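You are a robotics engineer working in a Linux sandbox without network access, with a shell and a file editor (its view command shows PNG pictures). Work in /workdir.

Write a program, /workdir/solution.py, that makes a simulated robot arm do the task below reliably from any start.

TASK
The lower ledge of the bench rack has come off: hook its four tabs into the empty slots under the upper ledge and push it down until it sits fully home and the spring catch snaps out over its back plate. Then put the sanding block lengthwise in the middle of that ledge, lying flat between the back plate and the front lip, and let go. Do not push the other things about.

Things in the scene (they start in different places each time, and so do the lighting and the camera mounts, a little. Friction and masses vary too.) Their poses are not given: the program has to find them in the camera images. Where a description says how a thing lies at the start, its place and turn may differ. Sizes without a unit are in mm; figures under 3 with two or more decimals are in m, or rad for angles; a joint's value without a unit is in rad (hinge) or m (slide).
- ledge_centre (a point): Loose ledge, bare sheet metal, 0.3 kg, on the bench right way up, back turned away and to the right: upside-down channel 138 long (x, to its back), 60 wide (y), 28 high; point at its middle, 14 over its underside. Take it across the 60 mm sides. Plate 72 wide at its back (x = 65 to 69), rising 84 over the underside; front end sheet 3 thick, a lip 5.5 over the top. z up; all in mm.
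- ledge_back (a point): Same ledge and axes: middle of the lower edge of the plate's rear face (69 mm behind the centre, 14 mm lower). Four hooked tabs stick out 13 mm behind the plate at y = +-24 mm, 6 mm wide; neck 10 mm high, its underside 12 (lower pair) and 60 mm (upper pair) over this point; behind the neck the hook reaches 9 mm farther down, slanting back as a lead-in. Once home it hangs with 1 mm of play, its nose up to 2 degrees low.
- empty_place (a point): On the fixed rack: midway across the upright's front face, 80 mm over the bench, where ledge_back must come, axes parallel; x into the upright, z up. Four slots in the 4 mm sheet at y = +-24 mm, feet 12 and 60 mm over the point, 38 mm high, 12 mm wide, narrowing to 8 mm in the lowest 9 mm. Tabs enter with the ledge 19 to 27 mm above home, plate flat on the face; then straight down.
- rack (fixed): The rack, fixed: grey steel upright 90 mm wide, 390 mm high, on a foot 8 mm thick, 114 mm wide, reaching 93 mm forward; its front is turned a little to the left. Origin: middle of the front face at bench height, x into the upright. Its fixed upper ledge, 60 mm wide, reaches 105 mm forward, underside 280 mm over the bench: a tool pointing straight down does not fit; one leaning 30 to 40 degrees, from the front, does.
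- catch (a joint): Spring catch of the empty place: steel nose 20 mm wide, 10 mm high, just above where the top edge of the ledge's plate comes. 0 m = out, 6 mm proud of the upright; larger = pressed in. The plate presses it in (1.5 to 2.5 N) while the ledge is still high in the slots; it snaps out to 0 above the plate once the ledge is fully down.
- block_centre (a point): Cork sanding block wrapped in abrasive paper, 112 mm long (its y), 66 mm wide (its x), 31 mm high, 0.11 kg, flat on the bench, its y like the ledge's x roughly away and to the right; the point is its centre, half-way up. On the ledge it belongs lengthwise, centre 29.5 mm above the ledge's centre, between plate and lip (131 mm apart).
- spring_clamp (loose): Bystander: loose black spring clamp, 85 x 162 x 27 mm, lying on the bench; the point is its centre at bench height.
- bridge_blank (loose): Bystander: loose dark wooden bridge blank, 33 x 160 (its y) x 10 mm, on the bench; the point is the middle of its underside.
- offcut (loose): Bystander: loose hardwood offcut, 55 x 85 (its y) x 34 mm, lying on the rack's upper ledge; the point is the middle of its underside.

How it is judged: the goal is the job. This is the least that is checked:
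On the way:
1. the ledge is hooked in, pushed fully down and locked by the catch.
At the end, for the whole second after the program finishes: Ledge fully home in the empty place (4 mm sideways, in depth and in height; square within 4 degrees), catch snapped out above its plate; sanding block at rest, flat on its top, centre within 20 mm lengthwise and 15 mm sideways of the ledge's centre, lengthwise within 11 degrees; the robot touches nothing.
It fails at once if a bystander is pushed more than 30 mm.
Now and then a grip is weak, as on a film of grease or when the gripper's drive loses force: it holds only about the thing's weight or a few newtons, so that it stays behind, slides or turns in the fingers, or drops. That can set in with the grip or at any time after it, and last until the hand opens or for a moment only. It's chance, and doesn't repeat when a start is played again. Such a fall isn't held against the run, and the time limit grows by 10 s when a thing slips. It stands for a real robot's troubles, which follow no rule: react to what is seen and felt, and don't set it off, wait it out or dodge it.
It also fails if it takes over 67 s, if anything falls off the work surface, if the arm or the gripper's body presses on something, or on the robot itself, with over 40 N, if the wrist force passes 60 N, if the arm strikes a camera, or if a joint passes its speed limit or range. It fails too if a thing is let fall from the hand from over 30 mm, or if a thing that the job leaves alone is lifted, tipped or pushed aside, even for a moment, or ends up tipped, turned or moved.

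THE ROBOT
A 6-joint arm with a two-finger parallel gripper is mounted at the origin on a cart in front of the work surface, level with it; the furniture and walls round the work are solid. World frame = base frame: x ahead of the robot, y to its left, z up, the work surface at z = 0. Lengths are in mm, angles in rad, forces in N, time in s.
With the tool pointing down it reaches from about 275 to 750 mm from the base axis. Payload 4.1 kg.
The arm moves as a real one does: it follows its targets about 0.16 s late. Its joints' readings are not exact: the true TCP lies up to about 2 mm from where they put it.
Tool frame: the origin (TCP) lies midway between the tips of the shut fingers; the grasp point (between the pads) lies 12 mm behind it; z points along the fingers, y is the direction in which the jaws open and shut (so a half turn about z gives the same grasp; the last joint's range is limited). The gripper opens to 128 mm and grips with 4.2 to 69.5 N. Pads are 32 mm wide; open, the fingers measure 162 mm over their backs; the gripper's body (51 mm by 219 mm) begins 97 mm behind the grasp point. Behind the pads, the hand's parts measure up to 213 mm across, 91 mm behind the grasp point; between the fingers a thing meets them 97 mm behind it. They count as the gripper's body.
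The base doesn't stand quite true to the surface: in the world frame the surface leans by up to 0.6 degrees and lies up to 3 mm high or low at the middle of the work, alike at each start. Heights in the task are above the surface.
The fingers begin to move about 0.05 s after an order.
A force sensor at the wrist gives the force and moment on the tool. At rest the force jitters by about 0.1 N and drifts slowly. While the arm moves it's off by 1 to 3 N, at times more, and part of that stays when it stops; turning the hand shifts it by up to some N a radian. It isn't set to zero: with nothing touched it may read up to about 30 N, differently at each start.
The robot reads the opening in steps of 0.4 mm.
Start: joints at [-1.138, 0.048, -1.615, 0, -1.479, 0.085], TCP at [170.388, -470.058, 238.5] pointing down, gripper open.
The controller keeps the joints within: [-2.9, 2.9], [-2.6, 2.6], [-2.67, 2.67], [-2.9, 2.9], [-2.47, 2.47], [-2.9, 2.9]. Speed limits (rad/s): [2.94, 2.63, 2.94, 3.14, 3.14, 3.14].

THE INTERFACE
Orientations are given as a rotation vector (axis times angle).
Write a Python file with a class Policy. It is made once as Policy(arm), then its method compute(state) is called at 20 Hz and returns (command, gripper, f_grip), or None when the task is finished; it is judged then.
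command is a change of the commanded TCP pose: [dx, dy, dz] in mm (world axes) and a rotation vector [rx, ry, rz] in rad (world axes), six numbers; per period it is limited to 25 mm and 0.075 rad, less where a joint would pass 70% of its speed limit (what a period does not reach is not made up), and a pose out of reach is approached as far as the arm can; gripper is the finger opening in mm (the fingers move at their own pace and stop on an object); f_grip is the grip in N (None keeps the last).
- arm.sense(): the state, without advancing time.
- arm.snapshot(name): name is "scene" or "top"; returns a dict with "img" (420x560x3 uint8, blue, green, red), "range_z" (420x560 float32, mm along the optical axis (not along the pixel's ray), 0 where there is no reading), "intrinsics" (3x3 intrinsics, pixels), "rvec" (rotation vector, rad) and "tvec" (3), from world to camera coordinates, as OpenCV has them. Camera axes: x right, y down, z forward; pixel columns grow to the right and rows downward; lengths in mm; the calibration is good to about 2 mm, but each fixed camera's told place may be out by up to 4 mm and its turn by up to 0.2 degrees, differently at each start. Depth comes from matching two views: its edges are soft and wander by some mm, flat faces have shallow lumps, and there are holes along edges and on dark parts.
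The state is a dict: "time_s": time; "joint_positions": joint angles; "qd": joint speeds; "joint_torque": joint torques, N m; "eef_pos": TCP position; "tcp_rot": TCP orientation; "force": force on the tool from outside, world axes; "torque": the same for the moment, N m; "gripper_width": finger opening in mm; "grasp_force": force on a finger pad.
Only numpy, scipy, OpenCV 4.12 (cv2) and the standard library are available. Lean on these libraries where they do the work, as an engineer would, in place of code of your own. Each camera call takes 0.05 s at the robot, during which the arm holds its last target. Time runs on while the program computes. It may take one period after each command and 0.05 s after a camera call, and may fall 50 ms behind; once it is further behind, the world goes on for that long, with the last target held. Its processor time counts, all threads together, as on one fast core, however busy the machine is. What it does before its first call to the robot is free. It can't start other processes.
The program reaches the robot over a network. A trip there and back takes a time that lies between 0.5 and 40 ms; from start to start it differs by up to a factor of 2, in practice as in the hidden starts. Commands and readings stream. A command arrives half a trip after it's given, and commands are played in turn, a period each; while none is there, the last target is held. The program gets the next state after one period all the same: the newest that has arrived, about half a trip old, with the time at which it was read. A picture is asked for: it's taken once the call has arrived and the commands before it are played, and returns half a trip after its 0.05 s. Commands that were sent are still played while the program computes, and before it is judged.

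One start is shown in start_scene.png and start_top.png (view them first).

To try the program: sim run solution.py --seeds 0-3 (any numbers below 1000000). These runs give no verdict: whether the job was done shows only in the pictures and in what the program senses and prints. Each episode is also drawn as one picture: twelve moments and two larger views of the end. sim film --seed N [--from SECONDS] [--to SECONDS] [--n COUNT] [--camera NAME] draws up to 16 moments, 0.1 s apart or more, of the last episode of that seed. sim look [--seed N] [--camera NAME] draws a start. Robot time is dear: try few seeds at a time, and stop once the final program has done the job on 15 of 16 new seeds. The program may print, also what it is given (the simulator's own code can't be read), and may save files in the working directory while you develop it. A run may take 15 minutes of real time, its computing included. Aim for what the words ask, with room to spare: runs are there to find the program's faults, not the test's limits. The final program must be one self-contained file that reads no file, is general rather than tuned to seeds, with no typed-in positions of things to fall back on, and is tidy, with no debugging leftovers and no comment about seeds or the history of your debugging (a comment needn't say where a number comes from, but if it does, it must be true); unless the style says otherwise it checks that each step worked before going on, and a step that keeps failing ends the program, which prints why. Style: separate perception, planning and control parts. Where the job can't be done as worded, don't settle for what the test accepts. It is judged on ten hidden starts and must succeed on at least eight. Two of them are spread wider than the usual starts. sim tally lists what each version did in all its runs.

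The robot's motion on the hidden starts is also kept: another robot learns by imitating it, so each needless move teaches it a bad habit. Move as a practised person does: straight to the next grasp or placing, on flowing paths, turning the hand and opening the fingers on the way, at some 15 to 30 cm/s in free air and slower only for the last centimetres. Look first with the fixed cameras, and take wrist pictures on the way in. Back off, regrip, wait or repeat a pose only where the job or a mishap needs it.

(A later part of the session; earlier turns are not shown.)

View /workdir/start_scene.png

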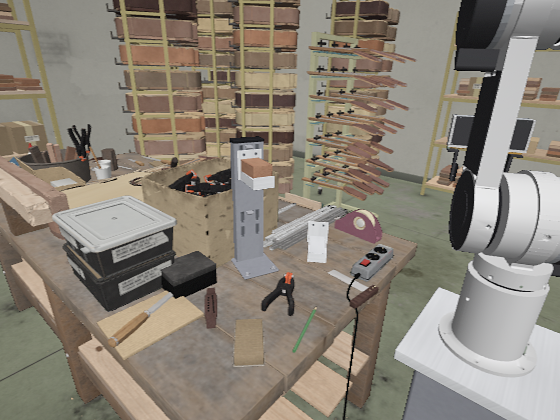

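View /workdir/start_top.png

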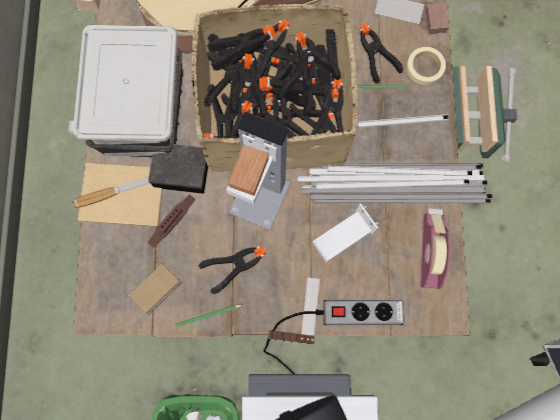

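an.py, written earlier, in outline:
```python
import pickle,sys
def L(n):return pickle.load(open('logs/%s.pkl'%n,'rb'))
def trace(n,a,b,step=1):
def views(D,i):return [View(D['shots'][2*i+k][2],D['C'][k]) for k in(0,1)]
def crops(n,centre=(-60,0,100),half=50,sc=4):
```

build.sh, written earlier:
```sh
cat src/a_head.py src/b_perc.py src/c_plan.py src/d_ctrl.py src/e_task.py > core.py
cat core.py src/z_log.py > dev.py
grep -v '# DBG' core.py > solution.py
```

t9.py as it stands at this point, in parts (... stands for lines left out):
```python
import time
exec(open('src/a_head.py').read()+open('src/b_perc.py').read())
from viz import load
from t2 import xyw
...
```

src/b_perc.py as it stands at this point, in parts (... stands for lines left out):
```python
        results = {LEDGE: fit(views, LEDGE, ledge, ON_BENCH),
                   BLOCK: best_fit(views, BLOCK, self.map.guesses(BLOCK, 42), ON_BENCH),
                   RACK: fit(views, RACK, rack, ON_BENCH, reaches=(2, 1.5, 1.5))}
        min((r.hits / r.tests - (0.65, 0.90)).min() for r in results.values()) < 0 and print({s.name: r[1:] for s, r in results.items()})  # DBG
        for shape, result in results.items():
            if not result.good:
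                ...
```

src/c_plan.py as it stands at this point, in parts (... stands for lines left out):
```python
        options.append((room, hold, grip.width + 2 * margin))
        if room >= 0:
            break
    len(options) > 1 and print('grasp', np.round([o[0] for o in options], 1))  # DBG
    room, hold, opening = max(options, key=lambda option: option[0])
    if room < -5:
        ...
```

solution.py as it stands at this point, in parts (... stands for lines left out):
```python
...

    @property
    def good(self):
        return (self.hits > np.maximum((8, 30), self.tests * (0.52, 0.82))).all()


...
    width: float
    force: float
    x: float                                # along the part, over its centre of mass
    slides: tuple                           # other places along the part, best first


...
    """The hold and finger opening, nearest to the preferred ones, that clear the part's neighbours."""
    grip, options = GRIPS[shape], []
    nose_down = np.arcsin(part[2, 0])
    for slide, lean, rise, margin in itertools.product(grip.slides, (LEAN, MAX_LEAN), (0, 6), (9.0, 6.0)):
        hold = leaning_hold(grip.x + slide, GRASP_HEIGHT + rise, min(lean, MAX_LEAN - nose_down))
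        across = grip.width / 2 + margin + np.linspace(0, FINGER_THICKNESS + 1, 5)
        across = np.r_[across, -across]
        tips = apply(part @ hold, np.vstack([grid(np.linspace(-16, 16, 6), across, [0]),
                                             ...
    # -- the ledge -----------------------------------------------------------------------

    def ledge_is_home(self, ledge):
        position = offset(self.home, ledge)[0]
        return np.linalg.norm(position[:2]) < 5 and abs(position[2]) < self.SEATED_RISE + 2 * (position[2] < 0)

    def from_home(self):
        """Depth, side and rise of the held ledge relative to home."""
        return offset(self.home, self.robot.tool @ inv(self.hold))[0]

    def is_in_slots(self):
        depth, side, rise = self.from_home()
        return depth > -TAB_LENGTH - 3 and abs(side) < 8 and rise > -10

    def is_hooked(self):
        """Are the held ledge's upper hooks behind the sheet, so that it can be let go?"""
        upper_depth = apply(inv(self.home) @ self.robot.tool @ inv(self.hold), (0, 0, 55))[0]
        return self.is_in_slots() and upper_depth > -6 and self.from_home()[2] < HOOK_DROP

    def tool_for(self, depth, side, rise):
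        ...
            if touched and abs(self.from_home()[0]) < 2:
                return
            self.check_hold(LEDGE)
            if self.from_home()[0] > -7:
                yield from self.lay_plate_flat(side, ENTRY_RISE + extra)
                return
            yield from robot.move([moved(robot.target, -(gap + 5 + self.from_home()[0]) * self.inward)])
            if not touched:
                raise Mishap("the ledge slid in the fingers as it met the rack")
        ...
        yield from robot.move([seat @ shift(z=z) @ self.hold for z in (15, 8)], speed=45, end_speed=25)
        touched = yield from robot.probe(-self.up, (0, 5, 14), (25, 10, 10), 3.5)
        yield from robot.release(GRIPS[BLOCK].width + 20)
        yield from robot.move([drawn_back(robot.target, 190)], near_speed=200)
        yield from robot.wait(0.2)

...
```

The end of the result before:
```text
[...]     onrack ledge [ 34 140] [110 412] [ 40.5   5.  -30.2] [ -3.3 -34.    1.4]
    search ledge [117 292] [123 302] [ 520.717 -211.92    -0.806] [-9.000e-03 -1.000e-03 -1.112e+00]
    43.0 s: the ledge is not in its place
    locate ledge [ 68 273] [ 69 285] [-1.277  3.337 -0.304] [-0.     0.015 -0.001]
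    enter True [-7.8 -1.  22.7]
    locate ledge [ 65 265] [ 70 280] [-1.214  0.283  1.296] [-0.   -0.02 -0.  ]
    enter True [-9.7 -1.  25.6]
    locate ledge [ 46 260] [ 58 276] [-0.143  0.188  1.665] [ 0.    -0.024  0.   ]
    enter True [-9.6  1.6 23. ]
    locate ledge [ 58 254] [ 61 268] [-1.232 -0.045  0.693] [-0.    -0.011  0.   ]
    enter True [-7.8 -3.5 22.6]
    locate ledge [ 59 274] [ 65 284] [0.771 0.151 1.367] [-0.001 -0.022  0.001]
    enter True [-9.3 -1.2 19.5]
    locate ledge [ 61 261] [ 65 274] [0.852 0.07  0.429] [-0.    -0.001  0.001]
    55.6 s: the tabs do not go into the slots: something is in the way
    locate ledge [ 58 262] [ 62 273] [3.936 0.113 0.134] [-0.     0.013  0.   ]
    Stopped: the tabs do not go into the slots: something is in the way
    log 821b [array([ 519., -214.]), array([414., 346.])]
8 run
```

```bash
cd /workdir; cat > t18.py <<'E'
from an import *
import glob,os
def boxx(D):
    v=views(D,0)[1];rack=D['rack'];P=v.cloud()[0];Q=apply(inv(rack),P);m=(abs(Q[:,2]-140)<50)&(abs(Q[:,0])<120)
    w=m&(Q[:,1]>55)&(Q[:,1]<90);c=np.polyfit(Q[w,1],Q[w,0],1)
    return rack[:2,3],np.degrees(np.arctan2(rack[1,0],rack[0,0])).round(1),np.polyval(c,27).round(1)
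for f in sorted(glob.glob('logs/????.pkl'),key=os.path.getmtime):print(f,*boxx(L(f[5:9])))
crops('821b')
E
python3 t18.py; python3 an.py 821b 5.9 7.2
```

View /workdir/pics/a.png

```text
logs/bb83.pkl [639.1 150.3] -39.0 54.7
logs/13fb.pkl [658.4 161.2] -24.4 32.0
logs/e5f0.pkl [649.9 138. ] -32.1 40.5
logs/55bf.pkl [650.2 125.8] -29.3 39.5
logs/3b30.pkl [661.9 139.2] -31.5 30.0
logs/cd8c.pkl [629.5 147.1] -25.7 65.3
logs/eeda.pkl [664.3 111.3] -35.4 20.7
logs/9c8d.pkl [663.7 127. ] -37.3 28.6
logs/fe52.pkl [658.6 152.2] -33.0 30.4
logs/bad5.pkl [640.3 129.7] -26.1 40.8
logs/adb2.pkl [644.5 118.7] -40.3 47.1
logs/077c.pkl [654.2 142. ] -24.0 38.0
logs/43fa.pkl [656.3 152.5] -25.8 36.6
logs/8e34.pkl [652. 133.] -29.0 42.3
logs/d008.pkl [637.2 117.9] -43.8 54.5
logs/624b.pkl [672.5 119.6] -34.4 12.0
logs/4b9b.pkl [649.2 118.4] -31.6 34.5
logs/fe9d.pkl [663.9 132.7] -43.4 21.8
logs/af3a.pkl [646.3 152.1] -33.3 43.8
logs/8ad6.pkl [668.2 119.9] -25.3 21.1
logs/05ad.pkl [666.8 138.8] -33.0 18.9
logs/afd6.pkl [665.9 154.3] -28.0 18.5
logs/6da7.pkl [636.5 143. ] -31.1 53.4
logs/821b.pkl [681.1 153.1] -38.7 -3.6
5.92 [-22.9   0.9  21.8] [-31.8   2.1  22.6] [ 0.   0.4 -0. ] [0. 0. 0.] [0. 0. 0.] 59.6 60 ledge
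5.97 [-20.8   0.4  21.8] [-31.2   2.6  22.8] [0.1 0.4 0. ] [-0.3  0.2 -0.1] [0.2 0.2 0.2] 59.6 60 ledge
6.03 [-19.1   0.   21.8] [-29.6   2.7  22.9] [0.1 0.4 0.1] [-0.2 -0.2 -0.2] [0.3 0.2 0.3] 59.6 60 ledge
6.08 [-17.8  -0.2  21.8] [-27.1   2.3  22.9] [0.1 0.4 0.1] [-0.4 -0.5  0.1] [ 0.2 -0.3  0.2] 59.6 60 ledge
6.12 [-16.8  -0.4  21.8] [-24.4   1.4  22.8] [0.1 0.4 0. ] [ 0.7 -0.6  0.2] [-0.  -0.6  0. ] 59.6 60 ledge
6.17 [-16.   -0.4  21.8] [-21.9   0.5  22.6] [ 0.   0.4 -0. ] [ 0.8 -0.9 -0.4] [-0.1 -0.7 -0.1] 59.6 60 ledge
6.22 [-15.4  -0.4  21.8] [-19.8  -0.2  22.4] [ 0.   0.4 -0.1] [ 0.8 -0.5 -0.3] [-0.2 -0.7 -0.1] 59.6 60 ledge
6.28 [-14.9  -0.4  21.8] [-18.2  -0.7  22.2] [-0.   0.4 -0.1] [ 0.9 -0.6  0.2] [-0.2 -0.6 -0.1] 59.6 60 ledge
6.33 [-14.3  -0.4  21.8] [-17.  -1.  22.] [-0.   0.4 -0.1] [ 1.1 -0.1 -0. ] [-0.1 -0.6 -0.1] 59.6 60 ledge
6.38 [-13.8  -0.4  21.8] [-16.2  -0.9  21.9] [-0.   0.4 -0.1] [ 0.5 -0.2 -0.2] [-0.  -0.5 -0. ] 59.6 60 ledge
6.42 [-13.2  -0.4  21.8] [-15.6  -0.8  21.9] [-0.   0.4 -0. ] [ 0.2 -0.3 -0.4] [-0.  -0.3 -0. ] 59.6 60 ledge
6.47 [-12.6  -0.4  21.8] [-15.1  -0.6  21.9] [-0.   0.4 -0. ] [ 0.3 -0.2 -0.3] [-0.  -0.4  0. ] 59.6 60 ledge
6.53 [-12.   -0.4  21.8] [-14.6  -0.5  22. ] [-0.   0.4 -0. ] [ 0.1 -0.2 -0.2] [ 0.  -0.3  0. ] 59.6 60 ledge
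6.58 [-11.5  -0.4  21.8] [-14.1  -0.3  22. ] [0.  0.4 0. ] [-0.2 -0.1 -0.1] [ 0.  -0.2  0. ] 59.6 60 ledge
6.62 [-10.9  -0.4  21.8] [-13.6  -0.3  22. ] [0.  0.4 0. ] [-0.  -0.4 -0.3] [-0.  -0.3  0. ] 59.6 60 ledge
6.67 [-10.3  -0.4  21.8] [-13.   -0.3  22. ] [0.  0.4 0. ] [ 0.2 -0.4 -0.3] [-0.  -0.3 -0. ] 59.6 60 ledge
6.72 [-9.7 -0.4 21.8] [-12.4  -0.3  22. ] [-0.   0.4  0. ] [-0.1 -0.4 -0.4] [ 0.  -0.3 -0. ] 59.6 60 ledge
6.78 [-9.1 -0.4 21.8] [-11.8  -0.4  22. ] [-0.   0.4  0. ] [ 0.2 -0.5 -0.3] [-0.  -0.3 -0. ] 59.6 60 ledge
6.83 [-8.4 -0.4 21.8] [-11.2  -0.4  22. ] [-0.   0.4  0. ] [ 0.1 -0.  -0.5] [-0.  -0.3 -0. ] 59.6 60 ledge
6.88 [-7.8 -0.4 21.8] [-10.5  -0.5  22. ] [-0.   0.4  0. ] [-0.1 -0.6 -0.4] [-0.5  0.7 -0.5] 59.6 60 ledge
6.92 [-7.2 -0.4 21.8] [-10.   -0.6  21.9] [-0.   0.4 -0. ] [-2.3 -1.4 -0.1] [-2.   3.2 -2. ] 59.6 60 ledge
6.97 [-6.6 -0.4 21.8] [-9.4 -0.8 21.8] [-0.   0.4 -0. ] [-4.3 -2.7 -0.1] [-3.8  6.4 -3.7] 59.6 60 ledge
7.03 [-9.3 -0.4 21.8] [-8.9 -1.1 21.7] [-0.1  0.4 -0. ] [-7.  -4.2 -0. ] [-5.9  9.9 -5.8] 59.6 60 ledge
7.08 [-11.7  -0.4  21.7] [-10.2  -1.4  21.3] [-0.1  0.4 -0.1] [-8.9 -5.3  0.1] [-7.9 13.2 -7.8] 59.6 60 ledge
```

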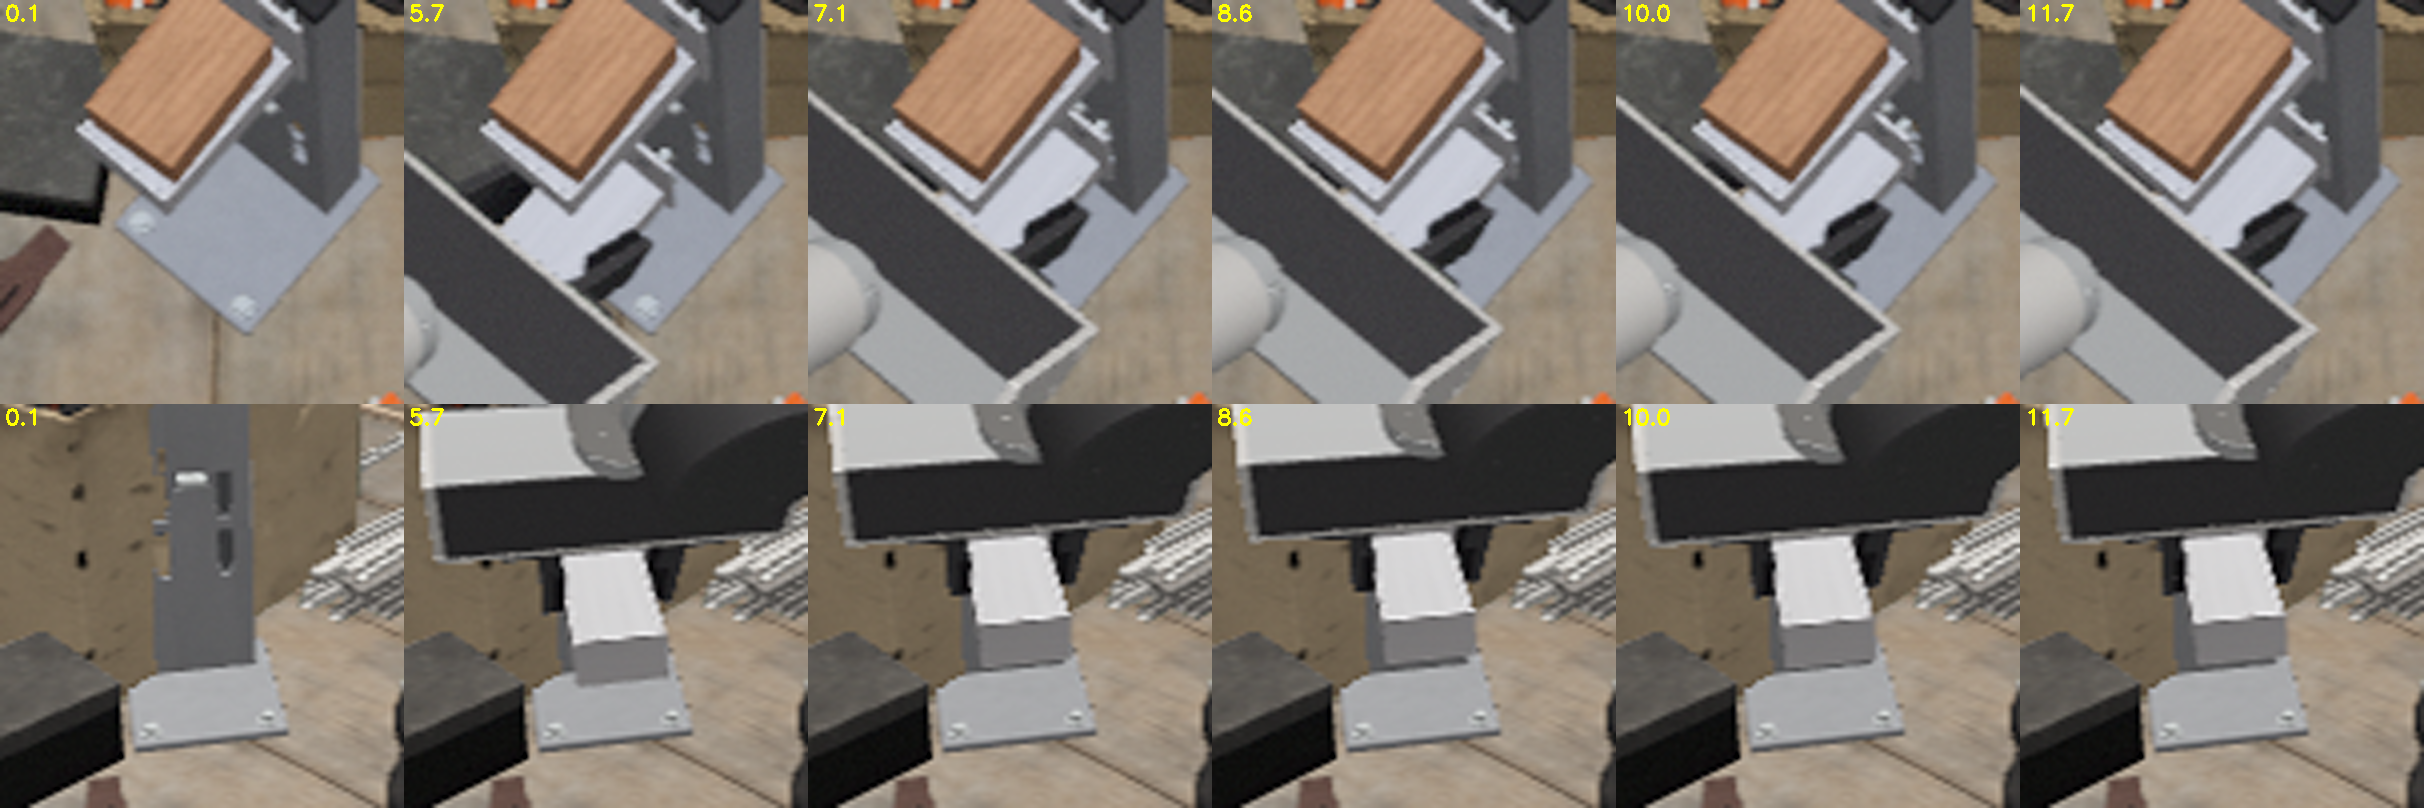

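```bash
cd /workdir; python3 - <<'E'
s=open('src/b_perc.py').read()
s=s.replace("(0.52, 0.82)","(0.4, 0.82)").replace("(0.65, 0.90)","(0.55, 0.88)")
open('src/b_perc.py','w').write(s)
s=open('src/c_plan.py').read()
s=s.replace('''    for slide, lean, rise, margin in itertools.product(grip.slides, (LEAN, MAX_LEAN), (0, 6), (9.0, 6.0)):
''','''    choices = sorted(itertools.product(grip.slides, (LEAN, MAX_LEAN), (0, 6), (12.0, 9.5, 7.0)),
                     key=lambda c: abs(c[0]) / 8 + 10 * c[1] + c[2] / 3 - c[3] / 2.5)
    for slide, lean, rise, margin in choices:
''').replace("FINGER_THICKNESS + 1, 5)","FINGER_THICKNESS + 3, 6)").replace("other places along the part, best first","shifts along the part that may be needed to find room")
s=s.replace("print('grasp', np.round([o[0] for o in options], 1))","print('grasp', shape.name, len(options), choices[len(options) - 1], np.round([o[0] for o in options], 1)[:6])")
open('src/c_plan.py','w').write(s)
s=open('src/e_task.py').read()
s=s.replace('''            if self.from_home()[0] > -7:
                yield from self.lay_plate_flat(side, ENTRY_RISE + extra)
                return
''','''            deepest = max(self.plate_depth(0), self.plate_depth(84))
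            if deepest > -4.5:
                yield from self.lay_plate_flat(side, ENTRY_RISE + extra)
                return
            if touched and deepest > 4 - TAB_LENGTH:
                raise Blocked("the tabs enter the slots, but something behind them stops the ledge short")
''')
s=s.replace('''        upper_depth = apply(inv(self.home) @ self.robot.tool @ inv(self.hold), (0, 0, 55))[0]
        return self.is_in_slots() and upper_depth > -6 and''','''        return self.is_in_slots() and self.plate_depth(55) > -6 and''')
s=s.replace('''    def is_in_slots''','''    def plate_depth(self, height):
        """Depth of the held ledge's plate at a height over its lower edge; zero on the upright."""
        return apply(inv(self.home) @ self.robot.tool @ inv(self.hold), (0, 0, height))[0]

    def is_in_slots''')
s=s.replace('''        position = offset(self.home, ledge)[0]
        return np.linalg.norm(position[:2]) < 5 and abs(position[2]) < self.SEATED_RISE + 2 * (position[2] < 0)
''','''        (depth, side, rise), rotvec = offset(self.home, ledge)
        return np.hypot(depth, side) < 5 and -4 < rise < self.SEATED_RISE and abs(rotvec[1]) < np.radians(4)
''')
s=s.replace("drawn_back(robot.target, 190)], near_speed=200)","drawn_back(robot.target, 215)], near_speed=200)     # uncovers block and catch")
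open('src/e_task.py','w').write(s)
E
sh build.sh; cat > t19.py <<'E'
from an import *
import glob
class Arm:
    def __init__(s,D):s.D=D
    def snapshot(s,n):return s.D['shots'][0 if n=='top' else 1][2]
for f in sorted(glob.glob('logs/????.pkl')):
    V=Vision(Arm(L(f[5:9])));R=Router(V.rack);print(f,end=' ')
    for s in(LEDGE,BLOCK):
        V.map.erase(s,V.start_poses[s]);plan_grasp(s,V.start_poses[s],V.map,R);R.add_hung_ledge()
    print()
E
python3 t19.py; cat solution.py | sed -n '/^# Planning/,$p'
```

```text
logs/05ad.pkl grasp block 5 (0, np.float64(0.6632251157578453), 6, 12.0) [-2.2 -0.2 -2.4 -0.9  3.8]

logs/077c.pkl grasp block 3 (-10, np.float64(0.6632251157578453), 0, 12.0) [-1.2 -2.3  0.3]

logs/13fb.pkl 
logs/3b30.pkl 
logs/43fa.pkl 
logs/4b9b.pkl 
logs/55bf.pkl 
logs/624b.pkl 
logs/6da7.pkl 
logs/821b.pkl 
logs/8ad6.pkl 
logs/8e34.pkl 
logs/9c8d.pkl 
logs/adb2.pkl 
logs/af3a.pkl 
logs/afd6.pkl 
logs/bad5.pkl 
logs/bb83.pkl 
logs/cd8c.pkl 
logs/d008.pkl 
logs/e5f0.pkl 
logs/eeda.pkl 
logs/fe52.pkl 
logs/fe9d.pkl 
# Planning
# ======================================================================================

PERIOD = 0.05
LEAN = np.radians(38)                       # lets the hand reach under the upper ledge
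MAX_LEAN = np.radians(52)
PAD_BACK = 12.0                             # from the TCP back to the grasp point
FINGER_THICKNESS = 17.0
FINGER_DIP = PAD_BACK * np.cos(LEAN) + 16 * np.sin(LEAN)     # lowest corner under the grasp point
GRASP_HEIGHT = FINGER_DIP + 5.5
STANDOFF = 32.0                             # plate to upright while the held ledge is measured
HOVER = 24.0                                # block over its seat while it is measured
MM_PER_RAD = 230.0                          # weighs turning against travel
NO_LOAD = np.zeros((0, 3))


class Grip(NamedTuple):
    width: float
    force: float
    x: float                                # along the part, over its centre of mass
    slides: tuple                           # shifts along the part that may be needed to find room


GRIPS = {LEDGE: Grip(60.0, 60.0, -49.0, (0, -8, 8, -16, -30)),
         BLOCK: Grip(65.0, 22.0, 0.0, (0, -10, 10, -20, -30, -42))}
LIGHT_GRIP = 12.0                           # still holds either part, but lets it yield to the bench


def leaning_hold(x, z, lean):
    """Hold with the grasp point at (x, 0, z), the jaws along y and the hand leaning to the front."""
    return pose((x, 0, z), (0, -lean, 0)) @ pose(rotvec=(np.pi, 0, 0)) @ shift(z=PAD_BACK)


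def grasp_point(hold):
    return apply(hold, (0, 0, -PAD_BACK))


def lean_of(hold):
    return np.arctan2(hold[0, 2], -hold[2, 2])


def plan_grasp(shape, part, bench_map, router):
    """The hold and finger opening, nearest to the preferred ones, that clear the part's neighbours."""
    grip, options = GRIPS[shape], []
    nose_down = np.arcsin(part[2, 0])
    choices = sorted(itertools.product(grip.slides, (LEAN, MAX_LEAN), (0, 6), (12.0, 9.5, 7.0)),
                     key=lambda c: abs(c[0]) / 8 + 10 * c[1] + c[2] / 3 - c[3] / 2.5)
    for slide, lean, rise, margin in choices:
        hold = leaning_hold(grip.x + slide, GRASP_HEIGHT + rise, min(lean, MAX_LEAN - nose_down))
        across = grip.width / 2 + margin + np.linspace(0, FINGER_THICKNESS + 3, 6)
        across = np.r_[across, -across]
        tips = apply(part @ hold, np.vstack([grid(np.linspace(-16, 16, 6), across, [0]),
                                             grid([-16], across, (-7, -14, -21))]))
        room = min(np.min(apply(inv(bench_map.bench), tips)[:, 2] - bench_map.heights_at(tips)) - 1,
                   router.gaps(np.array([drawn_back(part @ hold, d) for d in (0, 30)]))[:, 1:].min() - 8)
        options.append((room, hold, grip.width + 2 * margin))
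        if room >= 0:
            break
    room, hold, opening = max(options, key=lambda option: option[0])
    if room < -5:
        raise Failure(f"there is no room for the fingers at the {shape.name}")
    return hold, opening


def plan_lift(rack, shape, tool, hold, level):
    """Control poses that take a held part up to a level, first drawing it out from under the rack."""
    x, y, _ = apply(inv(rack) @ tool @ inv(hold), shape.vertices).T
    clear_x = -STANDOFF if shape is LEDGE else LEDGE.vertices[:, 0].min() - 14
    back = -rack[:3, 0] * max(x.max() - clear_x, 0) * (y.min() < 48 and y.max() > -48)
    rise = max(level - offset(rack, tool)[0][2], 15)
    if np.linalg.norm(back) < 3:
        return [raised(tool, 0.45 * rise), raised(tool, rise)]
    return [moved(raised(tool, min(up, rise)), share * back) for up, share in ((25, 0.4), (40, 1), (rise, 1))]


def from_above(tool, height=135.0):
    return [raised(tool, height), raised(tool, 55), tool]


def drawn_back(tool, distance):
    return tool @ shift(z=-distance)


def spline(controls, count):
    """Points of the B-spline over the control poses: position, and scaled turn from the first pose."""
    turns = [rotvec_of(T @ inv(controls[0])) for T in controls]
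    nodes = np.column_stack([[T[:3, 3] for T in controls], MM_PER_RAD * np.array(turns)])
    degree = min(3, len(nodes) - 1)
    knots = np.r_[np.zeros(degree), np.linspace(0, 1, len(nodes) - degree + 1), np.ones(degree)]
    return BSpline(knots, nodes, degree)(np.linspace(0, 1, count))


def poses_along(curve, first):
    first_turn = pose(rotvec=rotvec_of(first))
    return np.array([pose(point[:3], point[3:] / MM_PER_RAD) @ first_turn for point in curve])


def timed_path(controls, speed=270.0, near_speed=60.0, end_speed=0.0, acceleration=700.0):
    """One pose per period along the spline over the control poses, slowing towards its end."""
    curve = spline(controls, 200)
    chords = np.diff(curve, axis=0)
    ds = np.linalg.norm(chords, axis=1) + 1e-9
    bend = np.linalg.norm(np.diff(chords / ds[:, None], axis=0), axis=1) / ds[1:]
    s = np.r_[0, np.cumsum(ds)]
    limit = np.r_[0, np.minimum(speed, np.sqrt(1.5 * acceleration / (bend + 1e-9))), end_speed]
    limit = np.minimum(limit, near_speed + 5 * (s[-1] - s))
    v = np.sqrt(np.min(limit ** 2 + 2 * acceleration * np.abs(s[:, None] - s), axis=1))
    t = np.r_[0, np.cumsum(2 * ds / (v[1:] + v[:-1]))]
    ticks = np.linspace(0, t[-1], int(np.ceil(t[-1] / PERIOD)) + 1)[1:]
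    return poses_along(np.column_stack([np.interp(ticks, t, column) for column in curve.T]), controls[0])


class Router:
    """Finds the straightest smooth trip that keeps clear of the rack and of the robot's own base."""
    HAND = np.vstack([grid((-16, 16), (-60, -40, 40, 60), np.linspace(-90, 0, 6)),
                      grid((-26, 26), np.linspace(-110, 110, 9), np.linspace(-215, -103, 6)),
                      grid((-32, 32), (-32, 32), np.linspace(-350, -240, 5))])
    WRIST, SHOULDER = (0, 0, -399, 1), (0, 0, 318)
    MIN_WRIST_REACH = 335.0                 # from the shoulder; nearer, the elbow folds to its limit
    BASE_RADIUS = 190.0
    MARGIN = 30.0

    def __init__(self, rack):
        self.rack = rack
        self.boxes = np.array([*RACK.boxes, [(-105, -36, 280), (0, 36, 365)]])     # the foot comes first
        self.leeway = np.zeros(len(self.boxes))

    def add_hung_ledge(self):
        self.boxes = np.vstack([self.boxes, LEDGE.boxes + HOME[:3, 3]])
        self.leeway = np.r_[self.leeway, np.full(len(LEDGE.boxes), 15.0)]     # the work is right over it

    def gaps(self, tools, load=NO_LOAD):
        """Distance of the hand and its load from each box, for each tool pose."""
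        local = inv(self.rack) @ tools
        points = np.vstack([self.HAND, load]) @ local[:, :3, :3].transpose(0, 2, 1) + local[:, None, :3, 3]
        points = points[:, :, None]
        outside = np.maximum(np.maximum(self.boxes[:, 0] - points, points - self.boxes[:, 1]), 0)
        return np.sqrt(np.square(outside).sum(3).min(1))

    def shortfall(self, controls, load):
        """By how much the path falls short of its margins, which shrink towards its two ends."""
        tools = poses_along(spline(controls, 40), controls[0])
        hand = self.HAND @ tools[:, :2, :3].transpose(0, 2, 1) + tools[:, None, :2, 3]
        room = np.min([(self.gaps(tools, load) + self.leeway).min(1),
                       np.linalg.norm(hand, axis=2).min(1) - self.BASE_RADIUS,
                       np.linalg.norm((tools @ self.WRIST)[:, :3] - self.SHOULDER, axis=1)
                       - self.MIN_WRIST_REACH + self.MARGIN], axis=0)
        wanted = np.min([room[end] - 3 + 0.08 * np.linalg.norm(tools[:, :3, 3] - tools[end, :3, 3], axis=1)
                         for end in (0, -1)], axis=0)
        return np.max(np.minimum(wanted, self.MARGIN) - room)

    def route(self, start, leave, arrive, load=NO_LOAD):
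        """The leaving and arriving control poses, with a bow between them if one is needed."""
        a, b = [start, *leave][-1], arrive[0]
        position, rotvec = offset(a, b)
        side = np.cross((0, 0, 1), (b - a)[:3, 3])
        side /= np.linalg.norm(side) + 1e-9
        side *= np.sign(-side @ self.rack[:3, 0]) or 1
        bows = [(0, [])] + [(depth, [moved(a @ pose(share * position, share * rotvec), depth * direction)])
                            for depth in (30, 60, 90, 130, 180) for share in (0.5, 0.25, 0.75)
                            for direction in (side, -self.rack[:3, 0], -side)]
        tried = []
        for depth, bow in bows:
            controls = [*leave, *bow, *arrive]
            shortfall = self.shortfall([start, *controls], load)
            tried.append((shortfall + 0.02 * depth, controls))
            if shortfall < 2:
                break
        shortfall, controls = min(tried, key=lambda entry: entry[0])
        return controls


def plan_set_down(shape, place, hold):
    """Bring a part, however it sits in the fingers, just over a place and as level as the wrist allows.

    Returns the tool pose and how much farther the fingers may go down to press the part flat.
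    """
    pivot = grasp_point(hold)
    lean = lean_of(hold)
    tilted = pitched(np.eye(4), pivot, lean - np.clip(lean, np.radians(10), MAX_LEAN))
    height = max(pivot[2] - apply(tilted, shape.vertices)[:, 2].min(), GRASP_HEIGHT) + 6
    return place @ shift(z=height - pivot[2]) @ tilted @ hold, height - GRASP_HEIGHT + 1


# ======================================================================================
# Control
# ======================================================================================

class Robot:
    """Arm and gripper. The motions are generators that yield one command per period."""
    BUMP_FORCE = 25.0
    LAG_PERIODS = 5                         # from a command to its effect in the readings

    def __init__(self, arm, state):
        self.arm, self.state = arm, state
        self.target = self.tool
        self.opening, self.grip_force = state["gripper_width"], None
        self.held = None
        self.tare()

    @property
    def tool(self):
        return pose(self.state["eef_pos"], self.state["tcp_rot"])

    @property
    def force(self):
        return self.state["force"] - self.zero

    @property
    def grip_is_firm(self):
        return self.state["grasp_force"] > 0.25 * self.grip_force

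    def tare(self):
        self.zero = np.array(self.state["force"])

    def refresh(self):
        self.state = self.arm.sense()

    def step(self, target):
        command = np.r_[target[:3, 3] - self.target[:3, 3], rotvec_of(target @ inv(self.target))]
        self.target = target
        yield command, self.opening, self.grip_force
        if self.held and self.state["gripper_width"] < GRIPS[self.held].width - 12:
            name, self.held = self.held.name, None
            raise Mishap(f"the {name} slipped out of the fingers")

    def wait(self, seconds):
        for _ in range(round(seconds / PERIOD)):
            yield from self.step(self.target)

    def move(self, controls, opening=None, **speeds):
        """Follow a smooth path from the present target; the fingers take their opening on the way."""
        path = timed_path([self.target, *controls], **speeds)
        for index, target in enumerate(path):
            if opening is not None and index >= len(path) // 2:
                self.opening = opening
            yield from self.step(target)
            if index > self.LAG_PERIODS + 1 and np.linalg.norm(self.force) > self.BUMP_FORCE:
                yield from self.step(self.tool)
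                raise Mishap("the hand ran into something")

    def arrive(self):
        """Let the arm catch up, and make up any of the way that it has not followed."""
        goal = self.target
        for _ in range(3):
            for _ in range(14):
                yield from self.step(goal)
                position, rotvec = offset(goal, self.tool)
                if np.linalg.norm(position) < 3.5 and np.linalg.norm(rotvec) < 0.015:
                    return
            self.target = self.tool
            yield from self.move([goal])
        raise Mishap("the arm cannot reach its goal")

    def probe(self, direction, marks, speeds, threshold):
        """Advance until the force against the motion passes the threshold; True if it did.

        The speed follows the distance gone, by (marks, speeds); the last mark ends the stroke.
        At a contact the target is drawn back to the surface, so that the force dies away.
        """
        start, gone, periods, tail = self.target, 0.0, 0, self.LAG_PERIODS
        while tail:
            gone = min(gone + PERIOD * np.interp(gone, marks, speeds), marks[-1])
            periods, tail = periods + 1, tail - (gone == marks[-1])
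            yield from self.step(moved(start, gone * direction))
            if periods > 2 and -self.force @ direction > threshold:
                reached = (self.tool - start)[:3, 3] @ direction
                yield from self.step(moved(start, (reached - 0.4) * direction))
                return True
        return False

    def grasp(self, shape):
        grip = GRIPS[shape]
        self.opening, self.grip_force = 0.0, grip.force
        for _ in range(14):
            yield from self.step(self.target)
            if self.grip_is_firm and abs(self.state["gripper_width"] - grip.width) < 3:
                self.held = shape
                return
        raise Mishap(f"the fingers did not get a firm grip on the {shape.name}'s sides")

    def release(self, opening):
        self.held, self.opening = None, opening
        for _ in range(20):
            yield from self.step(self.target)
            if self.state["gripper_width"] > opening - 8:
                break


# ======================================================================================
# Task
# ======================================================================================

class Task:
    TRIES = 5
    SEATED_RISE = 2.0                       # a ledge measured higher than this over home is not down
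    PAD_SAG = 0.007                         # the pads let the ledge's nose droop by about this much
    ENTRY_SEARCH = ((0, 0), (0, 3), (2.5, 0), (-2.5, 0), (0, -3))      # sideways and upward
    SEAT_SEARCH = (0, -1.2, 1.2, -2.2, 2.2)                            # sideways
    SLIP_LIMITS = {LEDGE: (9, 5), BLOCK: (14, 8)}                      # mm, degrees; beyond, grip anew

    def __init__(self, arm, state):
        self.vision = Vision(arm)
        self.robot = Robot(arm, state)
        self.rack = self.vision.rack
        self.router = Router(self.rack)
        self.inward, self.up = self.rack[:3, 0], self.rack[:3, 2]
        self.home = self.rack @ HOME @ FELT_OFFSET
        self.goals = {LEDGE: self.home @ SAG, BLOCK: self.home @ SAG @ SEAT}
        self.hold = self.first_hold = None
        self.views = None

    def run(self):
        yield from self.deliver(LEDGE, self.hang_ledge, self.ledge_is_home)
        self.router.add_hung_ledge()
        yield from self.deliver(BLOCK, self.lay_block, self.block_lies_well)
        if self.vision.catch_seen_in(self.views):
            raise Failure("the catch has not snapped out over the plate")
        if leave := self.leave():
            yield from self.robot.move(leave)

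    def deliver(self, shape, place, is_placed):
        """Pick a part, place it and look; for as long as it is not in its place, do so again."""
        part, blocked = self.vision.start_poses[shape], 0
        self.vision.map.erase(shape, part)
        for _ in range(self.TRIES):
            try:
                yield from self.pick(shape, part)
                yield from place()
            except Mishap as mishap:
                self.report(mishap)
                yield from self.let_go(shape)
                blocked += isinstance(mishap, Blocked)
                if blocked == 2:
                    raise Failure(mishap) from None
            part = yield from self.find(shape, part)
            if is_placed(part):
                position, rotvec = offset(self.goals[shape], part)
                self.report(f"the {shape.name} is in its place, within {np.abs(position).max():.1f} mm "
                            f"and {np.degrees(np.abs(rotvec).max()):.1f} degrees")
                return
            self.report(f"the {shape.name} is not in its place")
        raise Failure(f"the {shape.name} is still not in its place after {self.TRIES} tries")

    def report(self, message):
        print(f"{self.robot.state['time_s']:.1f} s: {message}")

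    # -- steps common to both parts ------------------------------------------------------

    def look(self):
        self.views = self.vision.look()
        self.robot.refresh()
        return self.views

    def at_rack(self, tool):
        """Is this tool pose under the rack's ledges, where the hand must come and go aslant?"""
        x, y, _ = offset(self.rack, tool)[0]
        return x > -170 and abs(y) < 120

    def leave(self):
        """Control poses that take the empty hand clear of where it is."""
        tool = self.robot.target
        if self.at_rack(tool):
            return [drawn_back(tool, 35), drawn_back(tool, 80)]
        height = offset(self.rack, tool)[0][2]
        return [raised(tool, level - height) for level in (70, 140) if level > height + 10]

    def lift(self, level):
        return plan_lift(self.rack, self.robot.held, self.robot.target, self.hold, level)

    def travel(self, leave, arrive, opening=None, **speeds):
        robot, load = self.robot, NO_LOAD
        if robot.held:
            load = apply(inv(self.hold), np.vstack([robot.held.vertices, robot.held.edge_points[::4]]))
        yield from robot.move(self.router.route(robot.target, leave, arrive, load), opening, **speeds)

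    def pick(self, shape, part):
        robot = self.robot
        hold, opening = plan_grasp(shape, part, self.vision.map, self.router)
        tool = part @ hold
        position, rotvec = offset(part, robot.target @ inv(hold))
        if (np.abs(position) < (40, 5, 120)).all() and np.linalg.norm(rotvec[[0, 2]]) < 0.08:
            yield from robot.move([tool], opening)                    # the fingers are in line with it
        elif self.at_rack(tool):
            yield from self.travel(self.leave(), [drawn_back(tool, 100), drawn_back(tool, 45), tool], opening)
        else:
            yield from self.travel(self.leave(), from_above(tool), opening)
        yield from robot.arrive()
        robot.tare()
        yield from robot.grasp(shape)
        x, _, z = offset(part, robot.tool @ inv(hold))[0]
        self.hold = self.first_hold = shift(x, 0, z) @ hold
        if lean_of(hold) < LEAN - np.radians(5):
            raise Mishap(f"the {shape.name} lay too much aslant and has to be laid flat first")

    def measure_hold(self, shape):
        """Update the hold from the cameras."""
        views, tool = self.look(), self.robot.tool
        part = self.vision.in_fingers(views, shape, tool @ inv(self.hold), grasp_point(self.hold))
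        if part is None:
            raise Mishap(f"the {shape.name} is not seen in the fingers")
        self.hold = inv(part) @ tool

    def check_hold(self, shape):
        """Update the hold; a part that has slipped too far is a mishap."""
        self.measure_hold(shape)
        slide, turn = slip(inv(self.first_hold), inv(self.hold), grasp_point(self.first_hold))
        if np.any(np.greater((slide, turn), self.SLIP_LIMITS[shape])):
            raise Mishap(f"the {shape.name} slid {slide:.0f} mm and turned {turn:.0f} degrees in the fingers")

    def let_go(self, shape):
        """Open the hand; a part it still holds goes back to where it lay, unless it hangs in the slots."""
        robot = self.robot
        try:
            if robot.held is BLOCK or (robot.held is LEDGE and (yield from self.unhook())):
                tool, stroke = plan_set_down(shape, self.vision.start_poses[shape], self.hold)
                robot.grip_force = LIGHT_GRIP
                yield from self.travel(self.lift(112), from_above(tool, 100), near_speed=25, end_speed=15)
                yield from robot.probe(-self.up, (0, stroke / 2, stroke), (15, 30, 10), 12)
        except Mishap as mishap:
            self.report(mishap)
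        yield from robot.release(GRIPS[shape].width + 20)
        yield from robot.wait(0.25)

    def find(self, shape, last_seen):
        """Look for a let-go part on the rack, then on the bench, then again with the hand out of the way."""
        for hand_aside in (False, True):
            if hand_aside:
                yield from self.step_aside()
            views = self.look()
            part = self.vision.on_rack(views, shape, self.goals[shape])
            if part is None:
                part = self.vision.on_bench(views, shape, last_seen)
            if part is not None:
                return part
        raise Failure(f"the {shape.name} is not lying right way up anywhere in view")

    def step_aside(self):
        """Swing the hand to the right about the base, out of both cameras' way."""
        leave = self.leave()
        aside = pose(rotvec=(0, 0, -0.7)) @ [self.robot.target, *leave][-1]
        aside[:3, 3] = (*(aside[:2, 3] * 490 / np.hypot(*aside[:2, 3])), 190)
        yield from self.travel(leave, [aside], near_speed=200)
        yield from self.robot.wait(0.2)

    # -- the ledge -----------------------------------------------------------------------

    def ledge_is_home(self, ledge):
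        (depth, side, rise), rotvec = offset(self.home, ledge)
        return np.hypot(depth, side) < 5 and -4 < rise < self.SEATED_RISE and abs(rotvec[1]) < np.radians(4)

    def from_home(self):
        """Depth, side and rise of the held ledge relative to home."""
        return offset(self.home, self.robot.tool @ inv(self.hold))[0]

    def plate_depth(self, height):
        """Depth of the held ledge's plate at a height over its lower edge; zero on the upright."""
        return apply(inv(self.home) @ self.robot.tool @ inv(self.hold), (0, 0, height))[0]

    def is_in_slots(self):
        depth, side, rise = self.from_home()
        return depth > -TAB_LENGTH - 3 and abs(side) < 8 and rise > -10

    def is_hooked(self):
        """Are the held ledge's upper hooks behind the sheet, so that it can be let go?"""
        return self.is_in_slots() and self.plate_depth(55) > -6 and self.from_home()[2] < HOOK_DROP

    def tool_for(self, depth, side, rise):
        return self.home @ pose((depth, side, rise), (0, self.PAD_SAG, 0)) @ self.hold

    def hang_ledge(self):
        robot = self.robot
        if self.is_hooked():
            yield from self.lay_plate_flat(0)
        elif self.is_in_slots():
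            raise Mishap("the ledge hangs by its lower tabs alone")
        else:
            approach = [self.tool_for(-back, 0, ENTRY_RISE) for back in (STANDOFF + 35, STANDOFF)]
            yield from self.travel(self.lift(112), approach)
            yield from robot.arrive()
            self.check_hold(LEDGE)
            if not robot.grip_is_firm:
                raise Mishap("the grip on the ledge has gone weak")
            robot.tare()
            yield from self.enter_slots()
        yield from self.push_home()
        yield from robot.release(GRIPS[LEDGE].width + 20)

    def enter_slots(self):
        """Feed the tabs in until the plate lies on the upright; if they meet the sheet, try beside it."""
        robot, gap = self.robot, TAB_LENGTH + 3
        for side, extra in self.ENTRY_SEARCH:
            mouth = [self.tool_for(-back, side, ENTRY_RISE + extra) for back in (gap + 3, gap)]
            yield from robot.move(mouth, near_speed=15, end_speed=11)
            touched = yield from robot.probe(self.inward, (0, gap - 5, gap - 2, gap + 4), (11, 13, 8, 8), 6)
            if touched and abs(self.from_home()[0]) < 2:
                return
            self.check_hold(LEDGE)
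            deepest = max(self.plate_depth(0), self.plate_depth(84))
            if deepest > -4.5:
                yield from self.lay_plate_flat(side, ENTRY_RISE + extra)
                return
            if touched and deepest > 4 - TAB_LENGTH:
                raise Blocked("the tabs enter the slots, but something behind them stops the ledge short")
            yield from robot.move([moved(robot.target, -(gap + 5 + self.from_home()[0]) * self.inward)])
            if not touched:
                raise Mishap("the ledge slid in the fingers as it met the rack")
        raise Blocked("the tabs do not go into the slots: something is in the way")

    def lay_plate_flat(self, side, rise=None):
        """With the tabs in the slots: ease the ledge up, level it and bring its plate onto the upright."""
        depth, _, present = self.from_home()
        tool = self.tool_for(min(depth, 0) - 0.5, side, present + 1 if rise is None else rise)
        yield from self.robot.move([tool], speed=15)
        if not (yield from self.robot.probe(self.inward, (0, 4.5 - min(depth, 0)), (7, 7), 7)):
            raise Mishap("the grip is too weak to press the plate onto the upright")

    def push_home(self):
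        """Push the ledge down to its stop; if it lands on the slots' narrowing, shift it and push again."""
        for attempt, side in enumerate(self.SEAT_SEARCH):
            if attempt:
                yield from self.lay_plate_flat(side)
            rise = max(self.from_home()[2], 0)
            stopped = yield from self.robot.probe(-self.up, (rise - 12, rise - 7, rise + 4), (24, 8, 7), 13)
            if stopped and self.from_home()[2] < self.SEATED_RISE:
                return
            self.check_hold(LEDGE)
            if self.is_hooked() and (not stopped or self.from_home()[2] < self.SEATED_RISE):
                return
            if not stopped:
                break
        raise Mishap("the ledge does not go down in the slots")

    def unhook(self):
        """Draw the held ledge's tabs out of the slots, unless it hangs by them; True if it is free."""
        if not self.is_in_slots():
            return True
        for _ in range(3):
            self.measure_hold(LEDGE)
            if self.is_hooked():
                return False
            depth, _, rise = self.from_home()
            if rise > HOOK_DROP + 5:
                break
            yield from self.robot.probe(self.up, (0, ENTRY_RISE - 4 - rise), (14, 14), 12)
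        marks = (0, 6, max(depth + STANDOFF, 7))
        return not (yield from self.robot.probe(-self.inward, marks, (12, 12, 30), 12))

    # -- the block -----------------------------------------------------------------------

    def block_lies_well(self, block):
        position, rotvec = offset(self.goals[BLOCK], block)
        return (np.abs(position) < (9, 9, 4)).all() and (np.degrees(np.abs(rotvec)) < (5, 4, 7)).all()

    def lay_block(self):
        robot, seat = self.robot, self.goals[BLOCK]
        hover = seat @ shift(x=-2, z=HOVER)
        if self.at_rack(robot.target) and offset(seat, robot.target)[0][2] > 0:
            yield from robot.move([raised(robot.target, HOVER), hover @ self.hold])
        else:
            yield from self.travel(self.lift(165), [hover @ shift(x=-35, z=5) @ self.hold, hover @ self.hold])
        yield from robot.arrive()
        self.check_hold(BLOCK)
        robot.tare()
        yield from robot.move([seat @ shift(z=z) @ self.hold for z in (15, 8)], speed=45, end_speed=25)
        touched = yield from robot.probe(-self.up, (0, 5, 14), (25, 10, 10), 3.5)
        yield from robot.release(GRIPS[BLOCK].width + 20)
        yield from robot.move([drawn_back(robot.target, 215)], near_speed=200)     # uncovers block and catch
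        yield from robot.wait(0.2)


class Policy:
    def __init__(self, arm):
        self.arm, self.task, self.steps = arm, None, None

    def compute(self, state):
        try:
            if self.task is None:
                self.task = Task(self.arm, state)
                self.steps = self.task.run()
            self.task.robot.state = state
            return next(self.steps, None)
        except (Failure, Mishap) as reason:
            print(f"Stopped: {reason}")
            return None
```

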